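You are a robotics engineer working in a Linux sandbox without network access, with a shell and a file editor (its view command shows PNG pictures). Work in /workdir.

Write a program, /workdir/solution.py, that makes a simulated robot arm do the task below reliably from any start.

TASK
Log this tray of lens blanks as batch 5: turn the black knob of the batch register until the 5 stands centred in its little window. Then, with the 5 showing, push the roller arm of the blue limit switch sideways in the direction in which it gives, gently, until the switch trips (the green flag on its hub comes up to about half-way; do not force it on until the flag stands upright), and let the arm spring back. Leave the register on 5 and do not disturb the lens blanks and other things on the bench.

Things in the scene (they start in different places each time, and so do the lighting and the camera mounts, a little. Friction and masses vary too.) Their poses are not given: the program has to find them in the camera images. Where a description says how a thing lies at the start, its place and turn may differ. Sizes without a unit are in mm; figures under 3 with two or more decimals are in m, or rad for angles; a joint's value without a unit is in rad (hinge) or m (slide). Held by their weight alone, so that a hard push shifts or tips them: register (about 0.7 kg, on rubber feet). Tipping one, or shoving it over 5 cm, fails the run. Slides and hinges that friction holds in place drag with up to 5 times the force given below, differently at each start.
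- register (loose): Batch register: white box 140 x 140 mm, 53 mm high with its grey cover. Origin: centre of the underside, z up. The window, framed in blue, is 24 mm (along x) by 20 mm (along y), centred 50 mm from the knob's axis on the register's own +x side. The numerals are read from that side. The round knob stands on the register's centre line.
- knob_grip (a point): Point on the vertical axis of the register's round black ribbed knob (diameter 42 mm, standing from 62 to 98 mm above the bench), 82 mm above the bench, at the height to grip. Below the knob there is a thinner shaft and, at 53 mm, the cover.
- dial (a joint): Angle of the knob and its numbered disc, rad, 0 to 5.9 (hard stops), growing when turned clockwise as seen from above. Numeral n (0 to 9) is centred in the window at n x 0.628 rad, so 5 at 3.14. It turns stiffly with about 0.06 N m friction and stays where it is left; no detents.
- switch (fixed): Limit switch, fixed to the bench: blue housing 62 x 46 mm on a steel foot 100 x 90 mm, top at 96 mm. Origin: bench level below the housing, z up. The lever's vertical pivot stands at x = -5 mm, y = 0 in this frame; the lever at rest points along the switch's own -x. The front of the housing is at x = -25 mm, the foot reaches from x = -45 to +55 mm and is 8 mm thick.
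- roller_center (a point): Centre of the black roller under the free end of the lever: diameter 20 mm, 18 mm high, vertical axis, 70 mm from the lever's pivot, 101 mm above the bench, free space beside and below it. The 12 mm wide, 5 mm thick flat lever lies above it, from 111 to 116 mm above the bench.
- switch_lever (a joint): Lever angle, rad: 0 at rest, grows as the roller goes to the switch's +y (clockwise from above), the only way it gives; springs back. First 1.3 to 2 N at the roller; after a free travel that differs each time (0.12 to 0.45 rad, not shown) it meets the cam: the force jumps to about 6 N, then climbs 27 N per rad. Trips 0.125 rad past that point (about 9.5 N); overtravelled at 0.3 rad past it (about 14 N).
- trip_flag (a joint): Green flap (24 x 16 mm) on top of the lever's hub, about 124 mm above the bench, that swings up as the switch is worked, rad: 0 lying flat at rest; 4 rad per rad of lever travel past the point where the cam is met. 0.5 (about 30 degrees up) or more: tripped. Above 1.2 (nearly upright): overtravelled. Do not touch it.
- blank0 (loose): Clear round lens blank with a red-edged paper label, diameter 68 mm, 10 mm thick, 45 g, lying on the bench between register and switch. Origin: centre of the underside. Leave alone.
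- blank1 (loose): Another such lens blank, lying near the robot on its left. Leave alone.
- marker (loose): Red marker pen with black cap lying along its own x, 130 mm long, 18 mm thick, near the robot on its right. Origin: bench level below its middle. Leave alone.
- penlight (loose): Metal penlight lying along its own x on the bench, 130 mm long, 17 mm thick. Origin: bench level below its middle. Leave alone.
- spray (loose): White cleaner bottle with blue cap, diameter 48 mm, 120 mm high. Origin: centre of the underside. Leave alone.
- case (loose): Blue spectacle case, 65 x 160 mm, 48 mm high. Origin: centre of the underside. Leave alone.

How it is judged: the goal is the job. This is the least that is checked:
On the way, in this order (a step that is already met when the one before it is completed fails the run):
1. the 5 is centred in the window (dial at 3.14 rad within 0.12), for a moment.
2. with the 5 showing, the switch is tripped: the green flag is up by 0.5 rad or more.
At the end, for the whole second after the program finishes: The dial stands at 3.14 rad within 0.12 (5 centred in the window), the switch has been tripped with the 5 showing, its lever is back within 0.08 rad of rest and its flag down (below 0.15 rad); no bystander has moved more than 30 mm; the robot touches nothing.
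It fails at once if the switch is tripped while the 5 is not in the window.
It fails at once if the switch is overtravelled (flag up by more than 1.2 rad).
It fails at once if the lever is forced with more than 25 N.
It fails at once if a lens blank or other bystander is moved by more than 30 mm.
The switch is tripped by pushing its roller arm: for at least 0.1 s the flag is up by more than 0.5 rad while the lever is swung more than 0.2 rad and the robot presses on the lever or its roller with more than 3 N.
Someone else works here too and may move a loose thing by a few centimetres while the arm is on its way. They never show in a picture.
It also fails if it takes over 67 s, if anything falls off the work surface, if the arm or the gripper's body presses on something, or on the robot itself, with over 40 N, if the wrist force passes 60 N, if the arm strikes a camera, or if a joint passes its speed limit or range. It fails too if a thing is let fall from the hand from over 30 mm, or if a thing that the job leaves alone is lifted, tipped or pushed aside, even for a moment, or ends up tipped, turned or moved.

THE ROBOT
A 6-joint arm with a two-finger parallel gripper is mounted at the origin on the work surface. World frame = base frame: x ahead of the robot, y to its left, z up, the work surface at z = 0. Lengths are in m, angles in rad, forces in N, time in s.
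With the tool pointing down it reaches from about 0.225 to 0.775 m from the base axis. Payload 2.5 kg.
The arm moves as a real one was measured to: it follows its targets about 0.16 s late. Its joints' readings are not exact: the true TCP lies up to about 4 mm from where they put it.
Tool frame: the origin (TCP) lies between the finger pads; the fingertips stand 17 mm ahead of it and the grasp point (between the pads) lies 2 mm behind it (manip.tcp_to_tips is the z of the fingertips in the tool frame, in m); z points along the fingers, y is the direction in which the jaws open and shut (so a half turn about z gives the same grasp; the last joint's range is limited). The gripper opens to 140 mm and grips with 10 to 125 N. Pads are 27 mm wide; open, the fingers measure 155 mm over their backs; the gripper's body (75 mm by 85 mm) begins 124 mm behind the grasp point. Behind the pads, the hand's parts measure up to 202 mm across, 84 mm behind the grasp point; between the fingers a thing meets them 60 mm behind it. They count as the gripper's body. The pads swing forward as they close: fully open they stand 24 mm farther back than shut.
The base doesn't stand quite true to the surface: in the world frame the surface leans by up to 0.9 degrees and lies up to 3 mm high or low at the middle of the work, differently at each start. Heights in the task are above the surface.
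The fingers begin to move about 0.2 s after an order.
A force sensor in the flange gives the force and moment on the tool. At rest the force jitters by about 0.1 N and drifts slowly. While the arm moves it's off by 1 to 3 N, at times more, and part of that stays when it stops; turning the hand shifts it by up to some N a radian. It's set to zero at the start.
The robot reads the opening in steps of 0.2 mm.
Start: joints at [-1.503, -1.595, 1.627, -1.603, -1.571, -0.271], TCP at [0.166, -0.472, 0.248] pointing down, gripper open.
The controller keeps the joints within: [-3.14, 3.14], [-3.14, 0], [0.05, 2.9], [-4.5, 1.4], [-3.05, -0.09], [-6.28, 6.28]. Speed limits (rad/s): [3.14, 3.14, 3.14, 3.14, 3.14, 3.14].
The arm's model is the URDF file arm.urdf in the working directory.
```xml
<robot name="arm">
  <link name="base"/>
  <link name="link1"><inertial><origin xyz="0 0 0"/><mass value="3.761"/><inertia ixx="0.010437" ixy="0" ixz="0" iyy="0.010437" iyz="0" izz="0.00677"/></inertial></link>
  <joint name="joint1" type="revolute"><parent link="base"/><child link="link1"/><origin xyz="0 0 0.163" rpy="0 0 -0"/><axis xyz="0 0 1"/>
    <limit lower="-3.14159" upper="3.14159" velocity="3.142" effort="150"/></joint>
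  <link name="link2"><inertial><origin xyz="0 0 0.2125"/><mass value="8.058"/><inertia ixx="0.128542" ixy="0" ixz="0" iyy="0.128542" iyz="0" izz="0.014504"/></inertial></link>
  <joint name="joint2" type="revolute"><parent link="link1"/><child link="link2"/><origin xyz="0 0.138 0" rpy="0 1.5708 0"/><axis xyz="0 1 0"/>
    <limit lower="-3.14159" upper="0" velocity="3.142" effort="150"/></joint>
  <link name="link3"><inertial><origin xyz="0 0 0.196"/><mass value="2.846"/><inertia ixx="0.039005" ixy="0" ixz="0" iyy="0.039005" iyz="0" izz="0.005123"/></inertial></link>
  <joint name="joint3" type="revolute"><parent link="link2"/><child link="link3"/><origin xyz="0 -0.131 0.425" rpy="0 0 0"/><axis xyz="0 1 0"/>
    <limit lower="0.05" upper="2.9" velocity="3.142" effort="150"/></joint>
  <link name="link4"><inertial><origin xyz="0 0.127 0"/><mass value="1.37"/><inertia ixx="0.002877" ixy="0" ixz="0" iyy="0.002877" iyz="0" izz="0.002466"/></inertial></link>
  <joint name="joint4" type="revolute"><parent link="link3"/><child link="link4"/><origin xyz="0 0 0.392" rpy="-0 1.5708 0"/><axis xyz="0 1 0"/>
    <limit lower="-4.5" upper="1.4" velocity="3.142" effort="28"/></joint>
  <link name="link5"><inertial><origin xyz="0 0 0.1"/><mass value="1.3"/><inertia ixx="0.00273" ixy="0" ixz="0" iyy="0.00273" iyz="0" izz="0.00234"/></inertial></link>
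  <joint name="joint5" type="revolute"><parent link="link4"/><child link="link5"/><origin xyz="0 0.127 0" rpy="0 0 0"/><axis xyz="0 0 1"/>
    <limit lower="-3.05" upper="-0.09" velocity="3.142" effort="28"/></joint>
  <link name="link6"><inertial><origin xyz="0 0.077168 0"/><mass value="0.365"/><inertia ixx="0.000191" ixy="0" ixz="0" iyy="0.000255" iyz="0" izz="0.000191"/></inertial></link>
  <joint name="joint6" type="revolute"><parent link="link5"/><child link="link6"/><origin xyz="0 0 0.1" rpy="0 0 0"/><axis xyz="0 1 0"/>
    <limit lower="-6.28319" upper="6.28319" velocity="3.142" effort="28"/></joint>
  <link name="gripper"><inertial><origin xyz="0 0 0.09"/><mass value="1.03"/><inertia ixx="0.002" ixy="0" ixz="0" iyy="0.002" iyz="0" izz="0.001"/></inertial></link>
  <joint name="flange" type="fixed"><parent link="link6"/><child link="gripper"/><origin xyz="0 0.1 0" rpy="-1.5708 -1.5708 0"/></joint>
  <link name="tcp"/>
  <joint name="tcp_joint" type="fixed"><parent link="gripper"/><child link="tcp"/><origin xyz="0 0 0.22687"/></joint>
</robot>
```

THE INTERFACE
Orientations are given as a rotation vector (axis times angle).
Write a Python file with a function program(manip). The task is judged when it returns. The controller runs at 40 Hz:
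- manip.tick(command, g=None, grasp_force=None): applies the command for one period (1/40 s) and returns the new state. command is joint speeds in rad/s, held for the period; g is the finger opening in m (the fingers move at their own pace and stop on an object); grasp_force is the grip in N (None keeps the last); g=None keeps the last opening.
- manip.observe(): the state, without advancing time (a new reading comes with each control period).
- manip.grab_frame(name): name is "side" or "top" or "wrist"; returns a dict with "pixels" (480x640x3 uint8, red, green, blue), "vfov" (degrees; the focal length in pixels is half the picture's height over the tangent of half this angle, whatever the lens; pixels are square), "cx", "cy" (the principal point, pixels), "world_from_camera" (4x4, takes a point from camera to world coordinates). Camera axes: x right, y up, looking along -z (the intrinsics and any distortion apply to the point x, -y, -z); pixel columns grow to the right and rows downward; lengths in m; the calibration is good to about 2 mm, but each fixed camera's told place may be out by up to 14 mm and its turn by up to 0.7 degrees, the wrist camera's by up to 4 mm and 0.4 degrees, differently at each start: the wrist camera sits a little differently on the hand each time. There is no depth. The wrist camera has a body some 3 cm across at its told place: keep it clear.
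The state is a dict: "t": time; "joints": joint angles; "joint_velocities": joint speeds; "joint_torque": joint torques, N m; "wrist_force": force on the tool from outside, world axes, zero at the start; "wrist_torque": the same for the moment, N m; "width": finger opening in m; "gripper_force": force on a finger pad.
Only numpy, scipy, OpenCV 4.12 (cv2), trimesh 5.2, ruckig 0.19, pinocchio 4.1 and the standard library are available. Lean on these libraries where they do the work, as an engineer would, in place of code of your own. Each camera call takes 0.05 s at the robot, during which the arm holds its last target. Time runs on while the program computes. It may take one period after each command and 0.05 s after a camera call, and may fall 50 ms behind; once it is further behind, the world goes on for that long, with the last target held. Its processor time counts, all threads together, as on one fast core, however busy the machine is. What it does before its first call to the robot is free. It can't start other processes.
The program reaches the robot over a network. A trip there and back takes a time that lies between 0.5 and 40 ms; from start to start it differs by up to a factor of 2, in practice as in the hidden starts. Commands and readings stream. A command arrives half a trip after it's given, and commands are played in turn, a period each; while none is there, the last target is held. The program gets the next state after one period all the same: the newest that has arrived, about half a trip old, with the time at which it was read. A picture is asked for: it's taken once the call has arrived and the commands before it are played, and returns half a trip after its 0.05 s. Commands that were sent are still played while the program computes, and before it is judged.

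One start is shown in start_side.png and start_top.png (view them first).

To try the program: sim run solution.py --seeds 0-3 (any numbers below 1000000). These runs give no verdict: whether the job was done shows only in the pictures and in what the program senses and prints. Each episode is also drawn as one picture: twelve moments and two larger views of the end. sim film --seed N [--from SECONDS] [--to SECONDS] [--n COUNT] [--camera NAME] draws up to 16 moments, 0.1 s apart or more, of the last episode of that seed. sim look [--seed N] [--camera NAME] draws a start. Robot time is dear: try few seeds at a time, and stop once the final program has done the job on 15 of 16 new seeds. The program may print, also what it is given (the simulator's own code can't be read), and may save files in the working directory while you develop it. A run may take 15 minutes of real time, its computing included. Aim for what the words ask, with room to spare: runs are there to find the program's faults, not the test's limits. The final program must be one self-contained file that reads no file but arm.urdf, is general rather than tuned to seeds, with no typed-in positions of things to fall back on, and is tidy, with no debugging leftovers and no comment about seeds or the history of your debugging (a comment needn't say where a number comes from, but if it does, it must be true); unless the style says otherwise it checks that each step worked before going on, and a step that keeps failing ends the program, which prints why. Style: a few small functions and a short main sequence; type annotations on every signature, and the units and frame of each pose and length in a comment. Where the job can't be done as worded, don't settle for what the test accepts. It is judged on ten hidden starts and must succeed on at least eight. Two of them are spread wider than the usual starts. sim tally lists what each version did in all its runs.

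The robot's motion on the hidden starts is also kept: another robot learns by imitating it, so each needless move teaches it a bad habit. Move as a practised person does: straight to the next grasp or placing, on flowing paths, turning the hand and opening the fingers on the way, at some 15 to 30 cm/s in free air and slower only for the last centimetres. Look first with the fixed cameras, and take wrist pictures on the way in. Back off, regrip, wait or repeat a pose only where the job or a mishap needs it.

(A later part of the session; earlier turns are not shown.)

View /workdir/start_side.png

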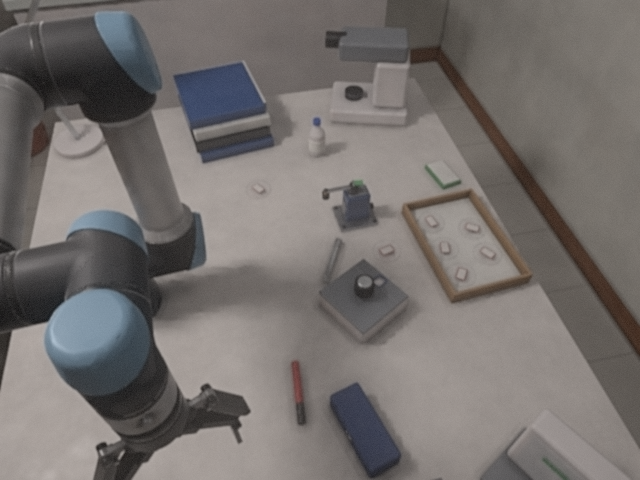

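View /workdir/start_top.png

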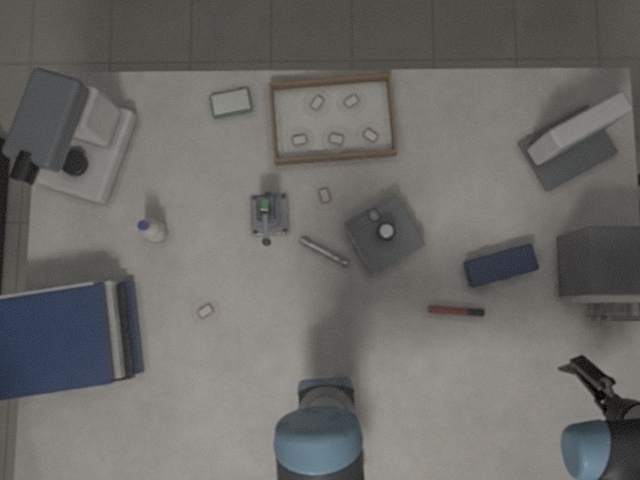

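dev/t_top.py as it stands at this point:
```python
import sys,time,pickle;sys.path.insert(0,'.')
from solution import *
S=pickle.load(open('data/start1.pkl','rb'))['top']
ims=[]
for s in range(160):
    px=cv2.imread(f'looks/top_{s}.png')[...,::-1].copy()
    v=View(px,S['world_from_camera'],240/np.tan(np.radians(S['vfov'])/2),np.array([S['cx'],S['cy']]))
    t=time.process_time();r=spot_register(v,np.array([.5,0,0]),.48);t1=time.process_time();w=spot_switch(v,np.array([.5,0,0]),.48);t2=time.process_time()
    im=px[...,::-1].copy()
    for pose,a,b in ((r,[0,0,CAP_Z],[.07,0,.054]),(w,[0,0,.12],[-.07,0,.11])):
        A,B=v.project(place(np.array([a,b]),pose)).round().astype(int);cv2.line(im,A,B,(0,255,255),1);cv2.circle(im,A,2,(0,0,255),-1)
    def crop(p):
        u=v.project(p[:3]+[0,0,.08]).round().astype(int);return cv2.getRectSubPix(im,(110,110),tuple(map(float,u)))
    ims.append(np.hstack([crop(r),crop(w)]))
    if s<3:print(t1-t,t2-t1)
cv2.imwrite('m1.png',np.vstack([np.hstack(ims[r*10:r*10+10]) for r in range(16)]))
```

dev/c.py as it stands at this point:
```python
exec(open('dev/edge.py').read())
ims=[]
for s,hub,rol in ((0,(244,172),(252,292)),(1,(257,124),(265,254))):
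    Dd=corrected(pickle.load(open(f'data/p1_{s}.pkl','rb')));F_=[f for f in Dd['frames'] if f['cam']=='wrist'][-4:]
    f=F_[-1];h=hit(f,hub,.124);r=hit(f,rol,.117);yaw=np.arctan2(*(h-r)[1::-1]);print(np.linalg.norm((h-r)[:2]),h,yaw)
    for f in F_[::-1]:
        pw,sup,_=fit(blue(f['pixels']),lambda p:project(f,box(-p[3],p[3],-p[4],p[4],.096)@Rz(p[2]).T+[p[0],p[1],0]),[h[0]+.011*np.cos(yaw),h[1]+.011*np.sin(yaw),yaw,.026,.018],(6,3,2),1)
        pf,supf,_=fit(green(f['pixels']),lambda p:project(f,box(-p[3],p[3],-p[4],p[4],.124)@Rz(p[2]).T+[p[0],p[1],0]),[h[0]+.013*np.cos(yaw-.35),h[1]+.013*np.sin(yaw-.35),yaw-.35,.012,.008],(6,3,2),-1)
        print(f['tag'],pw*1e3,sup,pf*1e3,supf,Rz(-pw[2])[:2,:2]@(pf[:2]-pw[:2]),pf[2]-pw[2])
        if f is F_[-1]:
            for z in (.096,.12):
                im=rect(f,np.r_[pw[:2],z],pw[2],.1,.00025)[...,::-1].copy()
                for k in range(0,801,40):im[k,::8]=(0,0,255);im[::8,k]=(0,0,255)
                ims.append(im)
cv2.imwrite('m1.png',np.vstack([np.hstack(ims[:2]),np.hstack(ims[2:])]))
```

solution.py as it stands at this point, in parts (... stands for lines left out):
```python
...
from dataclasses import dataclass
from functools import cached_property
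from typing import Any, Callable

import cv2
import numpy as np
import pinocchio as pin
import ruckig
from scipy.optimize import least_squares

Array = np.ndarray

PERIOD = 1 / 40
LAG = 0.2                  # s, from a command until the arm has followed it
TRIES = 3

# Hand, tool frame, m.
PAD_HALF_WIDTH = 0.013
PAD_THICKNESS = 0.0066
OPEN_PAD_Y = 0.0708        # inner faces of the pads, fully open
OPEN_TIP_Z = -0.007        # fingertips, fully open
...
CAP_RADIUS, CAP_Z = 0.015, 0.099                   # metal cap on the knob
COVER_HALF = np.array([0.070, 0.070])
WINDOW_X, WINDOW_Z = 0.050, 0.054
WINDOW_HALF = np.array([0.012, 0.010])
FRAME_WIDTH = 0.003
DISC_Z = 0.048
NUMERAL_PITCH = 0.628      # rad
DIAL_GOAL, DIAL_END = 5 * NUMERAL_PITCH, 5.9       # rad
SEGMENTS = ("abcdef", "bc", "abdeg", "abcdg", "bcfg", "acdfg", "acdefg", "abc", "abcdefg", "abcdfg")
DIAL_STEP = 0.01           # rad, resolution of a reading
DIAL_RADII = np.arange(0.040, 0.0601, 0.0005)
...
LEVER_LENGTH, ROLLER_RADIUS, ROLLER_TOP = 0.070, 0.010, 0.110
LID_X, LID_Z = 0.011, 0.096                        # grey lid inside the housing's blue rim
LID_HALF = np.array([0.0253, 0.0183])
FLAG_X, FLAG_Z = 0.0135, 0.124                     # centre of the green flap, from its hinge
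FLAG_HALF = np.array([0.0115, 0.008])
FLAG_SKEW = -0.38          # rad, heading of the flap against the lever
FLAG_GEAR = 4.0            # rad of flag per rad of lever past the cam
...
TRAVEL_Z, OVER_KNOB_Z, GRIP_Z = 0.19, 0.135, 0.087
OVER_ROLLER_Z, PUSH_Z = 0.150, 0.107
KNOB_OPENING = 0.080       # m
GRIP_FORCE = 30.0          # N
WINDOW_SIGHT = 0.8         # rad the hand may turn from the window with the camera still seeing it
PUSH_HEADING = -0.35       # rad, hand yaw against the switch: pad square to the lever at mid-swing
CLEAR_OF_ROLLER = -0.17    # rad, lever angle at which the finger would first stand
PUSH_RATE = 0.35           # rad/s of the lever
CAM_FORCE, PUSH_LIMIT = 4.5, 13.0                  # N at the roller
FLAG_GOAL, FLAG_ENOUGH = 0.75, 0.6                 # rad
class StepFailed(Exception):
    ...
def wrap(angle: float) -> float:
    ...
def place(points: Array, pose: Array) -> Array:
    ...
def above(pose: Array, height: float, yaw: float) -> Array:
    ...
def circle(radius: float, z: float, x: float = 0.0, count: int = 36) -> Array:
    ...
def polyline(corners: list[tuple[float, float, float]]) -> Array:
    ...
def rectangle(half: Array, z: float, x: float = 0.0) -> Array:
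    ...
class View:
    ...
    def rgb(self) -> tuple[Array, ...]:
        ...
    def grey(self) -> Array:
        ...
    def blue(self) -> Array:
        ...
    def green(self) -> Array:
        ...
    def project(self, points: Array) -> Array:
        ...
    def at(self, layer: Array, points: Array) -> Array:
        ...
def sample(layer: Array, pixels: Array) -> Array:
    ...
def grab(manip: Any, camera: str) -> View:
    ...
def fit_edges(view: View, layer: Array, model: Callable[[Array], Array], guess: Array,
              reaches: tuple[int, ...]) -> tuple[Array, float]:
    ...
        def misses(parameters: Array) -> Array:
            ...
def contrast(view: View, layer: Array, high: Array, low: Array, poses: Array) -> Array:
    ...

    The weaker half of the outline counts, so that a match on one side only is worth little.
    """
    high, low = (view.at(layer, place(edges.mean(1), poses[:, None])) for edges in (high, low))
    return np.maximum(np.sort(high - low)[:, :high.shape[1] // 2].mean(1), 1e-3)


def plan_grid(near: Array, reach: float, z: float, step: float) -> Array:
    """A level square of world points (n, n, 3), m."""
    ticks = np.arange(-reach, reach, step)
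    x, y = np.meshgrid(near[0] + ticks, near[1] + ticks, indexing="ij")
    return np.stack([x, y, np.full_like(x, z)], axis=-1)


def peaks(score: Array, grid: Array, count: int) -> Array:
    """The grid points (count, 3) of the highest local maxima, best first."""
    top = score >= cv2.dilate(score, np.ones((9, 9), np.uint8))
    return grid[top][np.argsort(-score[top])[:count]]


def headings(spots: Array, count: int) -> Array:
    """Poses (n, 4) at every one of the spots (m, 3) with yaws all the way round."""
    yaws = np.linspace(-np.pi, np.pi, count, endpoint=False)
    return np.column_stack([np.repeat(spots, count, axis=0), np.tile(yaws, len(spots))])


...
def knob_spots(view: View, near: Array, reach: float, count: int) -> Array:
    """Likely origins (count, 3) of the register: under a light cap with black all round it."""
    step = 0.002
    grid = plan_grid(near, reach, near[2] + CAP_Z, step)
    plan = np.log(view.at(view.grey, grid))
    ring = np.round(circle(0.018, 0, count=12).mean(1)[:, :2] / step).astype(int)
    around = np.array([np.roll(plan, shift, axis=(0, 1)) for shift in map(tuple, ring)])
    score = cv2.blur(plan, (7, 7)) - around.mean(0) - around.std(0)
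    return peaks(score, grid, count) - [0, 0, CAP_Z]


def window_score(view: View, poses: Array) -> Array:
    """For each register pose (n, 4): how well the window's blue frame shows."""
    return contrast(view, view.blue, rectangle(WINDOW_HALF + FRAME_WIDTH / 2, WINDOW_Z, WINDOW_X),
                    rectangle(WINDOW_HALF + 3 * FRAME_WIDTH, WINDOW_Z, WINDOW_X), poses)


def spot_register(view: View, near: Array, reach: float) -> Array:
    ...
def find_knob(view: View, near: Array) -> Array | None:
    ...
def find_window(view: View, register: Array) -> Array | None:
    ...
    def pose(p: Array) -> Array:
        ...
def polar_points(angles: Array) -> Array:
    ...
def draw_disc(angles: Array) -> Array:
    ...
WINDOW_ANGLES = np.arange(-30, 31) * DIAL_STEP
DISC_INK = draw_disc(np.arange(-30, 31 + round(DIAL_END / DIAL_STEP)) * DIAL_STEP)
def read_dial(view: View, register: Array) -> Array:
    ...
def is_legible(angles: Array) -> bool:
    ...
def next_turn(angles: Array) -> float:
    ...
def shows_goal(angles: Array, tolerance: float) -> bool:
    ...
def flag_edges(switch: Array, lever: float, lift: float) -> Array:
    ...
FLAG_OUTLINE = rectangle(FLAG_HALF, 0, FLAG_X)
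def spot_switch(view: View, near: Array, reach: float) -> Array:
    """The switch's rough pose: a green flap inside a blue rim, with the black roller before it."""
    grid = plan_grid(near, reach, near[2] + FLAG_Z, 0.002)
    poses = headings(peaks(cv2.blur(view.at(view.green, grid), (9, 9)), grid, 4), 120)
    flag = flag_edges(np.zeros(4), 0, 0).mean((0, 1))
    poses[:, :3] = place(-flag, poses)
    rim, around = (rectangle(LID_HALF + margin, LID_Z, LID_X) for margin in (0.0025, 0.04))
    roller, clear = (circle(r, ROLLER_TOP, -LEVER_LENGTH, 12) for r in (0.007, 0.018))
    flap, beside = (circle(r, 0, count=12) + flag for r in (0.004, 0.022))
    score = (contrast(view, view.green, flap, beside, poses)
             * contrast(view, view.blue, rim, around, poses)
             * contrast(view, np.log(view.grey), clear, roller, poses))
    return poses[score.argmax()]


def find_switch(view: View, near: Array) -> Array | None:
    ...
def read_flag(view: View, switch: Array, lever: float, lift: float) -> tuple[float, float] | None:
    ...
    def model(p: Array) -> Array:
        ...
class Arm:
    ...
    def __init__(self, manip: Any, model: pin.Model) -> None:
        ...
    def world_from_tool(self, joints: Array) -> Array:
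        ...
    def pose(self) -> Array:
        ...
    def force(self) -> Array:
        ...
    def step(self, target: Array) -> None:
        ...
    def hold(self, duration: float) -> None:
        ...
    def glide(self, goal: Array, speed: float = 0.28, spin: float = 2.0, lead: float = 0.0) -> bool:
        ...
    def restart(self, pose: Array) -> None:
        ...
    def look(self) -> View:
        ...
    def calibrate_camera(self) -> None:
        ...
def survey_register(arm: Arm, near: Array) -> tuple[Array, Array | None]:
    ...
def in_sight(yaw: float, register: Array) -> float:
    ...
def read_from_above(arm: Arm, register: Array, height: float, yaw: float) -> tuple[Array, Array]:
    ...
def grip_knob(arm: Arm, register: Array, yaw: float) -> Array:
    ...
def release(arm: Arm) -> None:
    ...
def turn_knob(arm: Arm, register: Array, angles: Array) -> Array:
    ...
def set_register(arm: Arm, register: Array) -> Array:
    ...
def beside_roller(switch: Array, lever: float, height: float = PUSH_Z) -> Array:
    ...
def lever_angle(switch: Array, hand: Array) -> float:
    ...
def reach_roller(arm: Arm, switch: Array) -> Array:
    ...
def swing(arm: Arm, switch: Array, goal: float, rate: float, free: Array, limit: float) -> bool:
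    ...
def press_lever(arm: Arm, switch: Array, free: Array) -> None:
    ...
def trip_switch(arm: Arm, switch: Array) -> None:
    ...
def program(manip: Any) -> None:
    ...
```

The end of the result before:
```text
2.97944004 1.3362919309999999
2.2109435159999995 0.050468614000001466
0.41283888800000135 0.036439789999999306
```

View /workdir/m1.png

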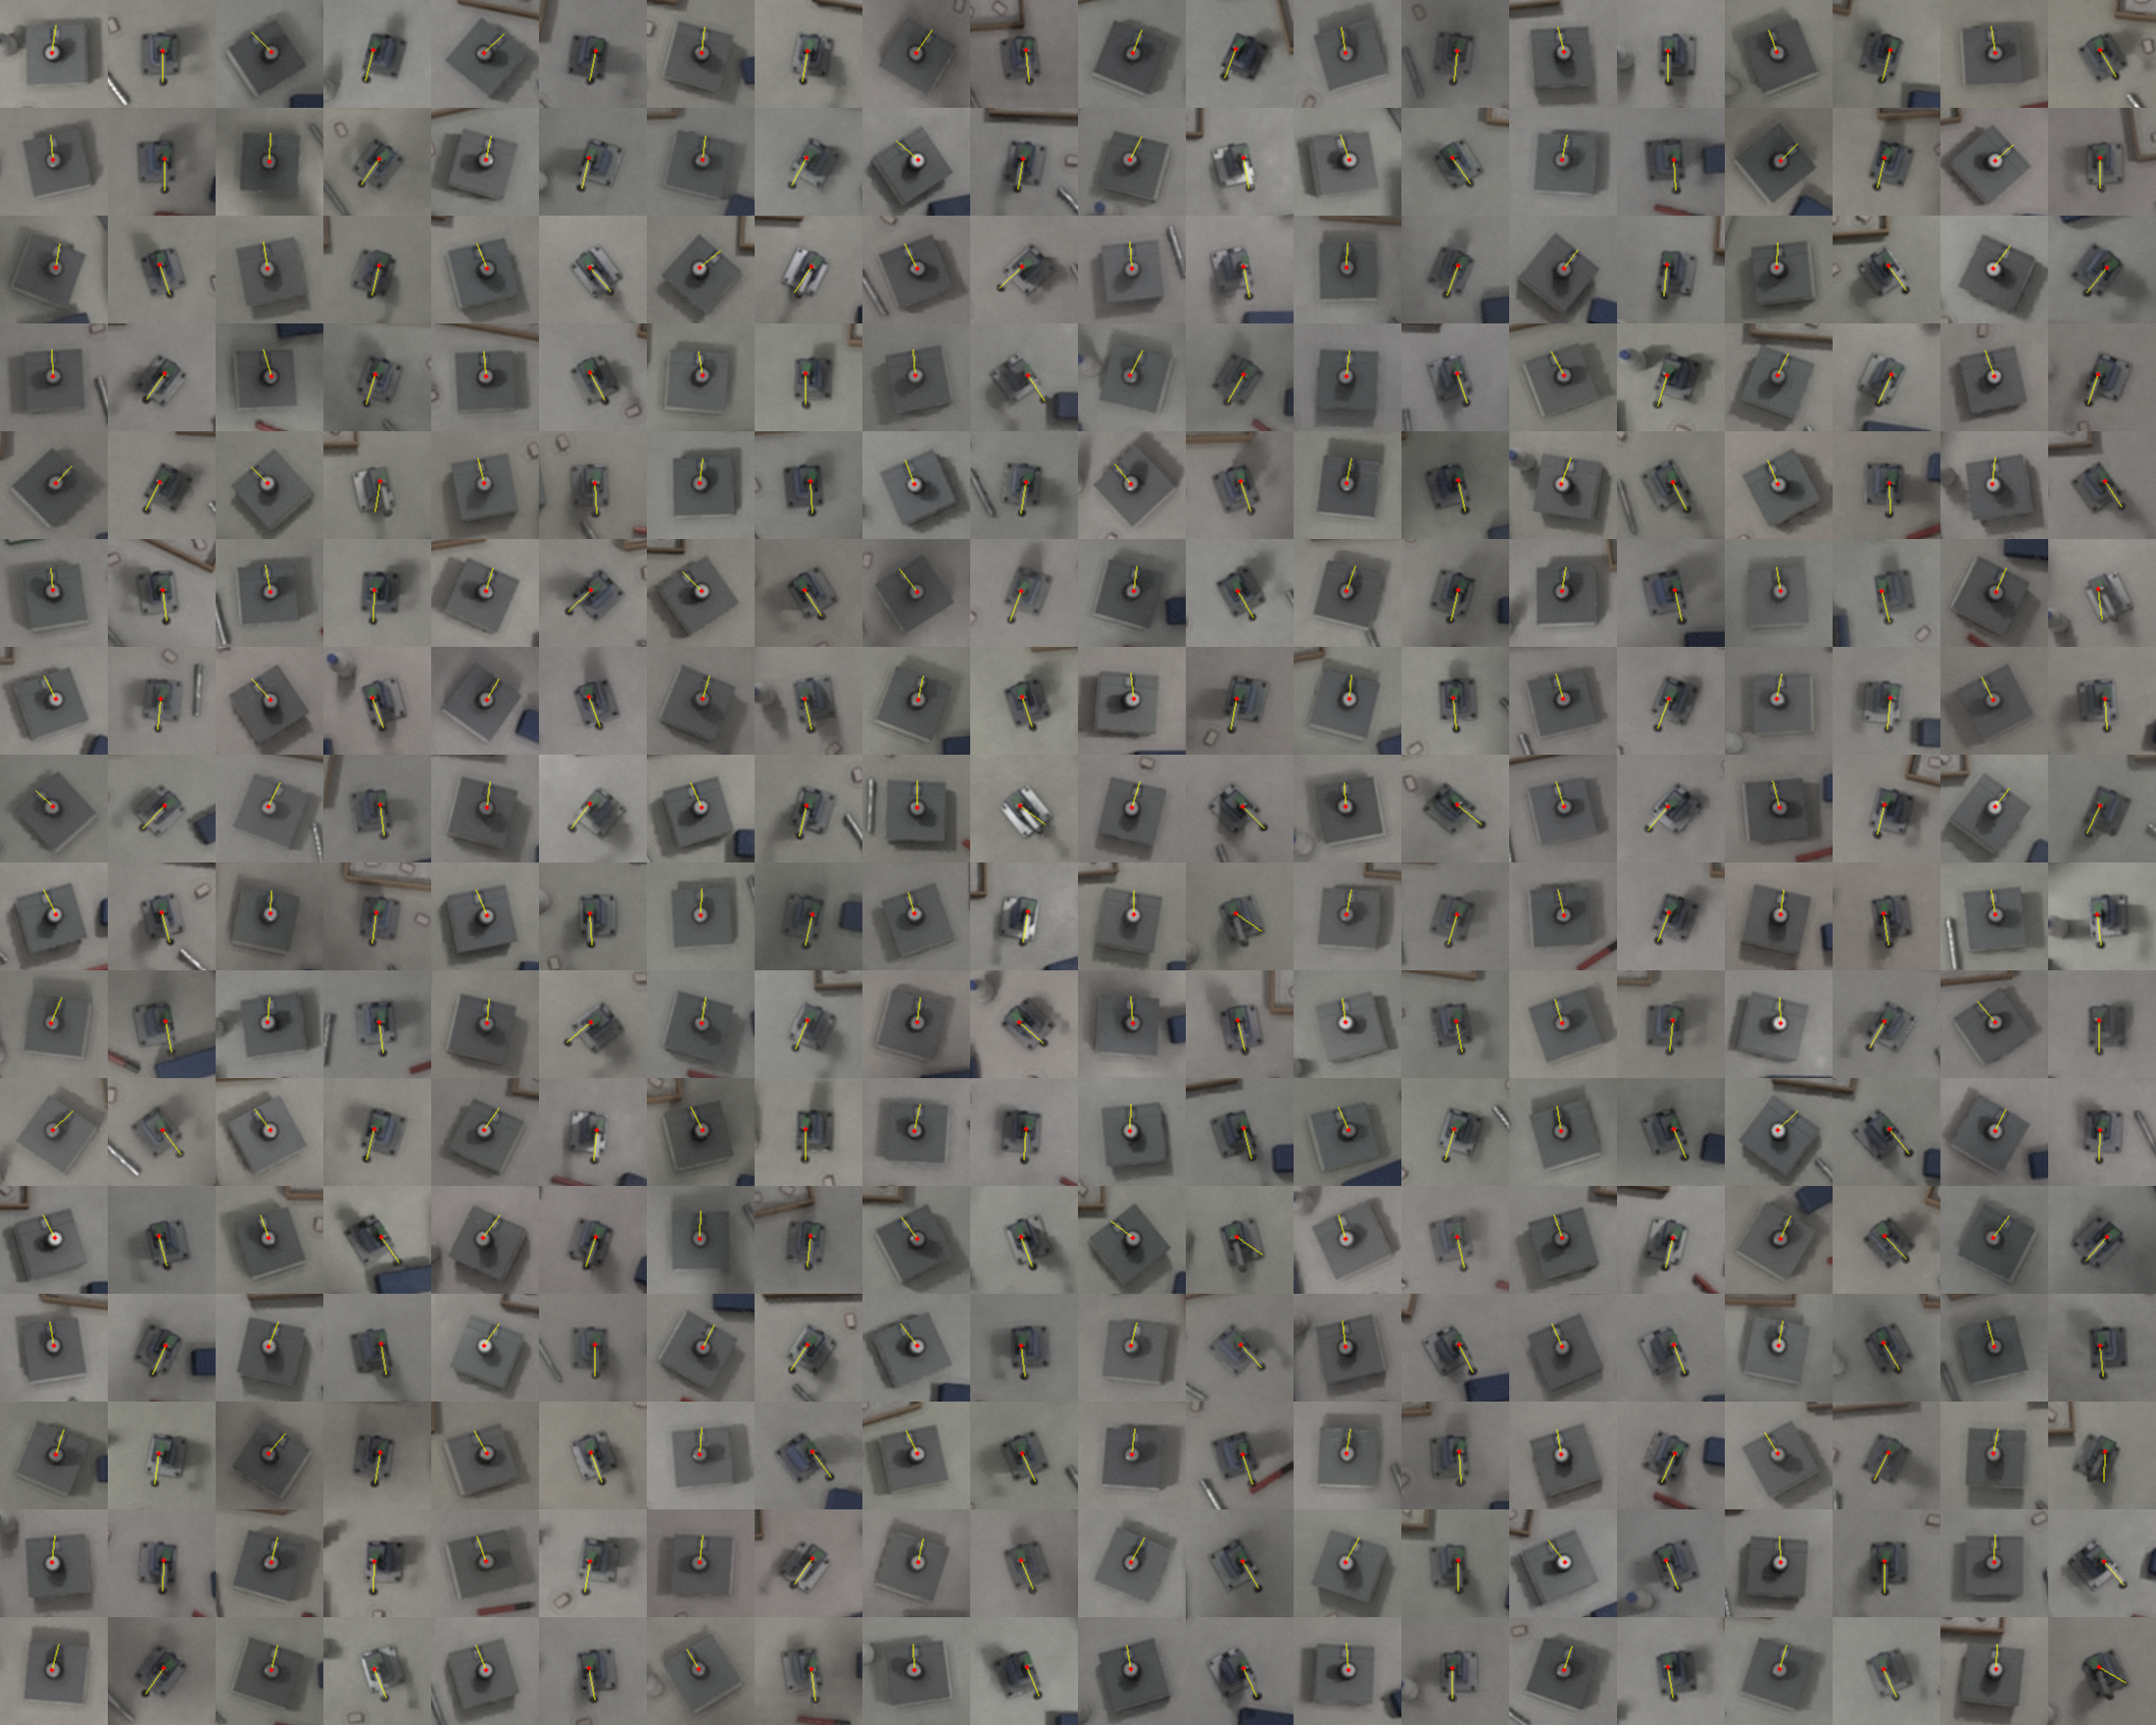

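```bash
cd /workdir; python - <<'E'
s=open('solution.py').read()
a=s.index('def plan_grid');b=s.index('def headings')
s=s[:a]+'''def plan_peaks(view: View, layer: Array, near: Array, reach: float, rate: Callable[[Array], Array],
               count: int) -> Array:
    """The best-rated world points (count, 3) of a layer redrawn on the level plane through near.

    The plan reaches so far (m) each way, with one pixel to each PLAN_STEP.
    """
    size = round(2 * reach / PLAN_STEP)
    corners = np.float32([[0, 0], [size, 0], [size, size], [0, size]])

    def world(cells: Array) -> Array:
        return near[:3] + np.pad(cells * PLAN_STEP - reach, ((0, 0), (0, 1)))

    homography = cv2.getPerspectiveTransform(np.float32(view.project(world(corners))), corners)
    score = rate(cv2.warpPerspective(layer, homography, (size, size), borderMode=cv2.BORDER_REPLICATE))
    rows, columns = np.nonzero(score >= cv2.dilate(score, np.ones((9, 9), np.uint8)))
    best = np.argsort(-score[rows, columns])[:count]
    return world(np.column_stack([columns[best], rows[best]]))


'''+s[b:]
a=s.index('    step = 0.002\n');b=s.index('def window_score')
s=s[:a]+'''    ring = cv2.circle(np.zeros((19, 19), np.float32), (9, 9), round(0.018 / PLAN_STEP), 1.0)
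    ring /= ring.sum()

    def rate(plan: Array) -> Array:
        light = np.log(plan)
        mean, square = cv2.filter2D(light, -1, ring), cv2.filter2D(light * light, -1, ring)
        return cv2.blur(light, (7, 7)) - mean - np.sqrt(np.abs(square - mean * mean))

    lift = np.array([0, 0, CAP_Z])
    return plan_peaks(view, view.grey, near[:3] + lift, reach, rate, count) - lift


'''+s[b:]
s=s.replace("""    grid = plan_grid(near, reach, near[2] + FLAG_Z, 0.002)
    poses = headings(peaks(cv2.blur(view.at(view.green, grid), (9, 9)), grid, 4), 120)
""","""    poses = headings(plan_peaks(view, view.green, near[:3] + [0, 0, FLAG_Z], reach,
                                lambda plan: cv2.blur(plan, (9, 9)), 3), 120)
""")
s=s.replace("* contrast(view, view.blue, rim, around, poses)","* (contrast(view, view.blue, rim, around, poses) + 0.1)")
s=s.replace("TRIES = 3\n","TRIES = 3\nPLAN_STEP = 0.002          # m per pixel in plan views\n")
s=s.replace("Array = np.ndarray\n","Array = np.ndarray\ncv2.setNumThreads(1)\n")
open('solution.py','w').write(s)
t=open('dev/t_top.py').read().replace("if s<3:print(t1-t,t2-t1)","R.append([*r,*w,t1-t,t2-t1])").replace("ims=[]","ims=[];R=[]")+"\nR=np.array(R);np.set_printoptions(precision=3,suppress=True);print(R.min(0),R.max(0),np.median(R,0),R[0],sep='\\n');np.save('data/top.npy',R)"
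open('dev/t_top.py','w').write(t)
E
python dev/t_top.py
cat > dev/t_w.py <<'E'
import sys,time,pickle;sys.path.insert(0,'.')
from solution import *
np.set_printoptions(precision=4,suppress=True,linewidth=170)
class Fake:
    def __init__(s,f):s.f=f
    def observe(s):return s.f['s']
    def grab_frame(s,n):return s.f
model=pin.buildModelFromUrdf('arm.urdf')
for s in (0,1):
    D=pickle.load(open(f'data/p1_{s}.pkl','rb'));F=D['frames'];top=grab(Fake(F[0]),'');r=spot_register(top,np.array([.5,0,0]),.48);w=spot_switch(top,np.array([.5,0,0]),.48);print(r,w)
    a=Arm(Fake(F[2]),model);t=time.process_time();a.calibrate_camera();print(time.process_time()-t)
    for f in F[3:]:
        if f['cam']!='wrist':continue
        a.manip=Fake(f);v=a.look();t=time.process_time()
        if f['tag'][0]=='s':
            k=find_switch(v,w);print(f['tag'],k,None if k is None else read_flag(v,k,0,.3),round(time.process_time()-t,3))
        else:
            k=find_knob(v,r);wi=None if k is None else find_window(v,k);an=None if wi is None else read_dial(v,wi)
            print(f['tag'],k,wi,an,round(time.process_time()-t,3))
E
python dev/t_w.py
```

View /workdir/m1.png

```text
[ 0.41  -0.378  0.    -0.873  0.443 -0.37   0.    -0.89   0.09   0.007]
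[0.694 0.34  0.    0.785 0.682 0.352 0.    1.047 0.251 0.035]
[ 0.55  -0.055  0.     0.     0.55   0.033  0.     0.     0.124  0.011]
[ 0.478  0.262  0.     0.     0.529 -0.071  0.     0.     0.196  0.013]
[0.478 0.262 0.    0.   ] [ 0.5295 -0.071   0.      0.    ]
0.05777127599999998
in None None None 0.029
in None None None 0.03
in None None None 0.029
in None None None 0.027
in None None None 0.029
in None None None 0.026
in [0.4702 0.258  0.0071 0.    ] [0.4707 0.2581 0.0071 0.0326] [1.76 1.77 1.75 1.74 1.78 3.03] 0.044
in [0.4678 0.2586 0.0047 0.    ] [0.4684 0.2586 0.0047 0.033 ] [1.76 1.77 1.75 1.78 1.74 3.03 3.04 3.02] 0.043
k22 [0.4671 0.2585 0.005  0.    ] [0.4676 0.2585 0.005  0.0331] [1.77 1.76 1.75 1.78 3.03 3.04 1.74 1.79 3.02] 0.042
k17 [0.467  0.2582 0.0049 0.    ] [0.4674 0.2582 0.0049 0.0312] [1.76 1.77 1.75 1.78 1.74 3.03 3.04 3.02 1.73 1.79 1.14 1.13] 0.05
k13 [0.4673 0.2578 0.0057 0.    ] [0.4679 0.2579 0.0057 0.0292] [1.76 1.77 1.75 1.78 3.03 1.74 3.04] 0.045
rot [0.4676 0.2579 0.0062 0.    ] [0.468  0.2579 0.0062 0.0314] [1.77 1.76 1.75 1.78 3.03 3.04 1.74 1.79 3.02] 0.044
rot [0.468  0.2578 0.007  0.    ] [0.468  0.2578 0.007  0.0307] [1.77 1.78 1.76 1.79 1.75] 0.042
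rot [0.4678 0.2576 0.0064 0.    ] [0.4678 0.2576 0.0064 0.033 ] [1.78 1.79 1.77] 0.043
rot [0.4677 0.2571 0.0053 0.    ] [0.468  0.2571 0.0053 0.0305] [1.79 1.78 1.8  1.77] 0.055
rot [0.4681 0.2573 0.0055 0.    ] [0.4682 0.2573 0.0055 0.0303] [0.39 0.38 0.37 0.36 0.4  0.46 0.42 0.41 0.49 0.5  0.44 0.43 0.45 0.47 0.48 0.35 0.51 0.34 0.52 4.73 1.59 0.33 4.1  0.96 2.22 5.36 3.47 2.85 2.84 3.48 5.35 2.21 4.11
 0.97 4.72 1.58 1.6  4.74 4.09 0.95 2.23 5.37 3.46 0.32 2.86 2.83 0.53 3.49 0.98 4.12 5.34 2.2  1.61 4.08 4.71 1.57 3.45 0.94 4.75 0.31 0.99 4.13 2.82 5.38 2.24 4.07
 1.62 3.44 5.33 2.19 2.87 1.56 4.7  4.06 0.93 3.5  3.43 4.14 1.   0.3  1.63 2.81 0.54 4.05 5.32 2.18 3.42 4.76 4.15 1.01 4.69 1.55 1.64 0.92 1.67 1.65 1.68 1.66 5.39
 2.25 0.29 1.02 2.8  4.16 4.04 1.69 2.88 3.41 5.31 2.17 4.17 3.51 1.03 1.7  1.54 4.68 0.91 2.79 4.18 1.71 4.03 0.28 4.77] 0.07
rot [0.4682 0.2576 0.0058 0.    ] None None 0.028
rot [0.4678 0.258  0.0073 0.    ] [0.4684 0.258  0.0073 0.0212] [1.77 1.78 1.76 3.04 1.79 1.75 3.03 3.05] 0.046
k13b [0.4677 0.2579 0.0074 0.    ] [0.4681 0.2579 0.0074 0.0244] [1.77 1.78 1.76 3.04 3.05 1.75 1.79 3.03 3.06 1.8  1.16 1.15 1.17 1.74 3.02] 0.043
sin None None 0.021
sin None None 0.021
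sin None None 0.023
sin None None 0.018
s22 None None 0.02
s15 None None 0.02
[ 0.612  -0.274   0.      0.5236] [ 0.5832  0.3401  0.     -0.2618]
The pads are not clear in the wrist picture; using the camera's told place.
0.02799284600000007
in None None None 0.033
in None None None 0.035
in None None None 0.032
in [ 0.6224 -0.2966  0.0008  0.5236] None None 0.03
in [ 0.6201 -0.2966 -0.0017  0.5236] [ 0.6201 -0.2966 -0.0017  0.5299] [3.42 4.05 4.04 3.41 3.43 4.06 3.44 4.07 4.03 0.44 0.43 0.45 0.36 0.37 0.38 0.35 0.39 0.42 0.46 0.4  0.41 0.34 0.47 0.32 0.33 0.31 0.48 3.4  0.3  2.79 0.93 1.56 4.7
 0.49] 0.043
k22 [ 0.6193 -0.297   0.0007  0.5236] [ 0.6193 -0.297   0.0007  0.519 ] [1.5  1.51 3.41 4.04 4.03 3.42 3.4  4.05 0.25 4.65 2.14 5.28 1.49] 0.046
k17 [ 0.6194 -0.2973  0.0007  0.5236] [ 0.6194 -0.2973  0.0007  0.5215] [1.5  1.51 4.65 0.25 2.14 5.28 3.41 5.9  4.04 4.03 0.26 3.4 ] 0.038
k13 [ 0.6194 -0.2975  0.0004  0.5236] [ 0.6192 -0.2976  0.0004  0.5169] [1.5  1.49] 0.046
rot [ 0.6195 -0.2976  0.0016  0.5236] [ 0.6193 -0.2977  0.0016  0.5194] [1.5  1.51 1.49] 0.051
rot [ 0.6188 -0.2995  0.0007  0.5236] [ 0.6189 -0.2995  0.0007  0.5198] [1.51 1.5  4.65 5.28 2.14 0.25 0.26 1.52 5.9 ] 0.057
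rot [ 0.6193 -0.3022 -0.0003  0.5236] [ 0.6196 -0.302  -0.0003  0.5312] [1.51 1.52 0.26 4.66 2.15 5.29 0.89 5.28 2.14 4.04 3.41 2.78 0.27 2.77 3.42 0.9  4.65 4.05 4.03 1.5  1.53 4.67 3.4  2.16 5.3 ] 0.09
rot [ 0.6209 -0.3028  0.0016  0.5236] [ 0.6207 -0.3029  0.0016  0.5255] [0.37 0.36 0.42 0.43 0.4  0.41 0.46 0.47 0.48 0.49 0.5  0.51 0.44 0.45 0.39 0.38 0.52 0.35 0.34 3.48 2.85 4.11 0.97 5.36 2.22 0.53 4.74 1.6  1.59 4.73 2.23 5.37 0.96
 4.1  2.86 0.33 3.47 3.49 2.84 0.98 4.12 2.21 5.35 1.61 4.75 1.58 4.72 5.38 2.24 4.09 0.95 2.87 0.54 3.46 0.32 3.5  2.83 0.99 4.13 1.62 2.2  5.34 2.77 4.76 4.71 1.57
 4.08 0.88 3.45 5.39 2.25 0.94 4.14 1.   1.51 0.89 1.63 2.88 0.31 2.76 4.07 3.51 2.82 3.44 4.15 1.01 5.33 2.19 1.5  1.64 4.7  1.56 4.06 0.55 4.77 3.43 4.16 2.78 0.93
 2.26 5.4 ] 0.048
rot [ 0.6225 -0.3033  0.0021  0.5236] None None 0.034
rot None None None 0.039
rot None None None 0.034
k13b [ 0.6558 -0.2015  0.0021  0.5236] None None 0.042
sin None None 0.03
sin None None 0.033
sin None None 0.027
sin None None 0.032
sin None None 0.039
sin [ 0.595   0.3235  0.     -0.2884] (np.float64(0.02092135609986412), 0.0) 0.056
sin [ 0.5951  0.3241  0.     -0.2876] (np.float64(0.028861320018512743), 0.0) 0.049
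s22 [ 0.5957  0.3244  0.     -0.2876] (np.float64(0.01858288012328509), 0.22374195631889046) 0.044
s15 [ 0.5962  0.3237  0.     -0.2853] (np.float64(0.027262272083075988), 0.14331676211323952) 0.046
```

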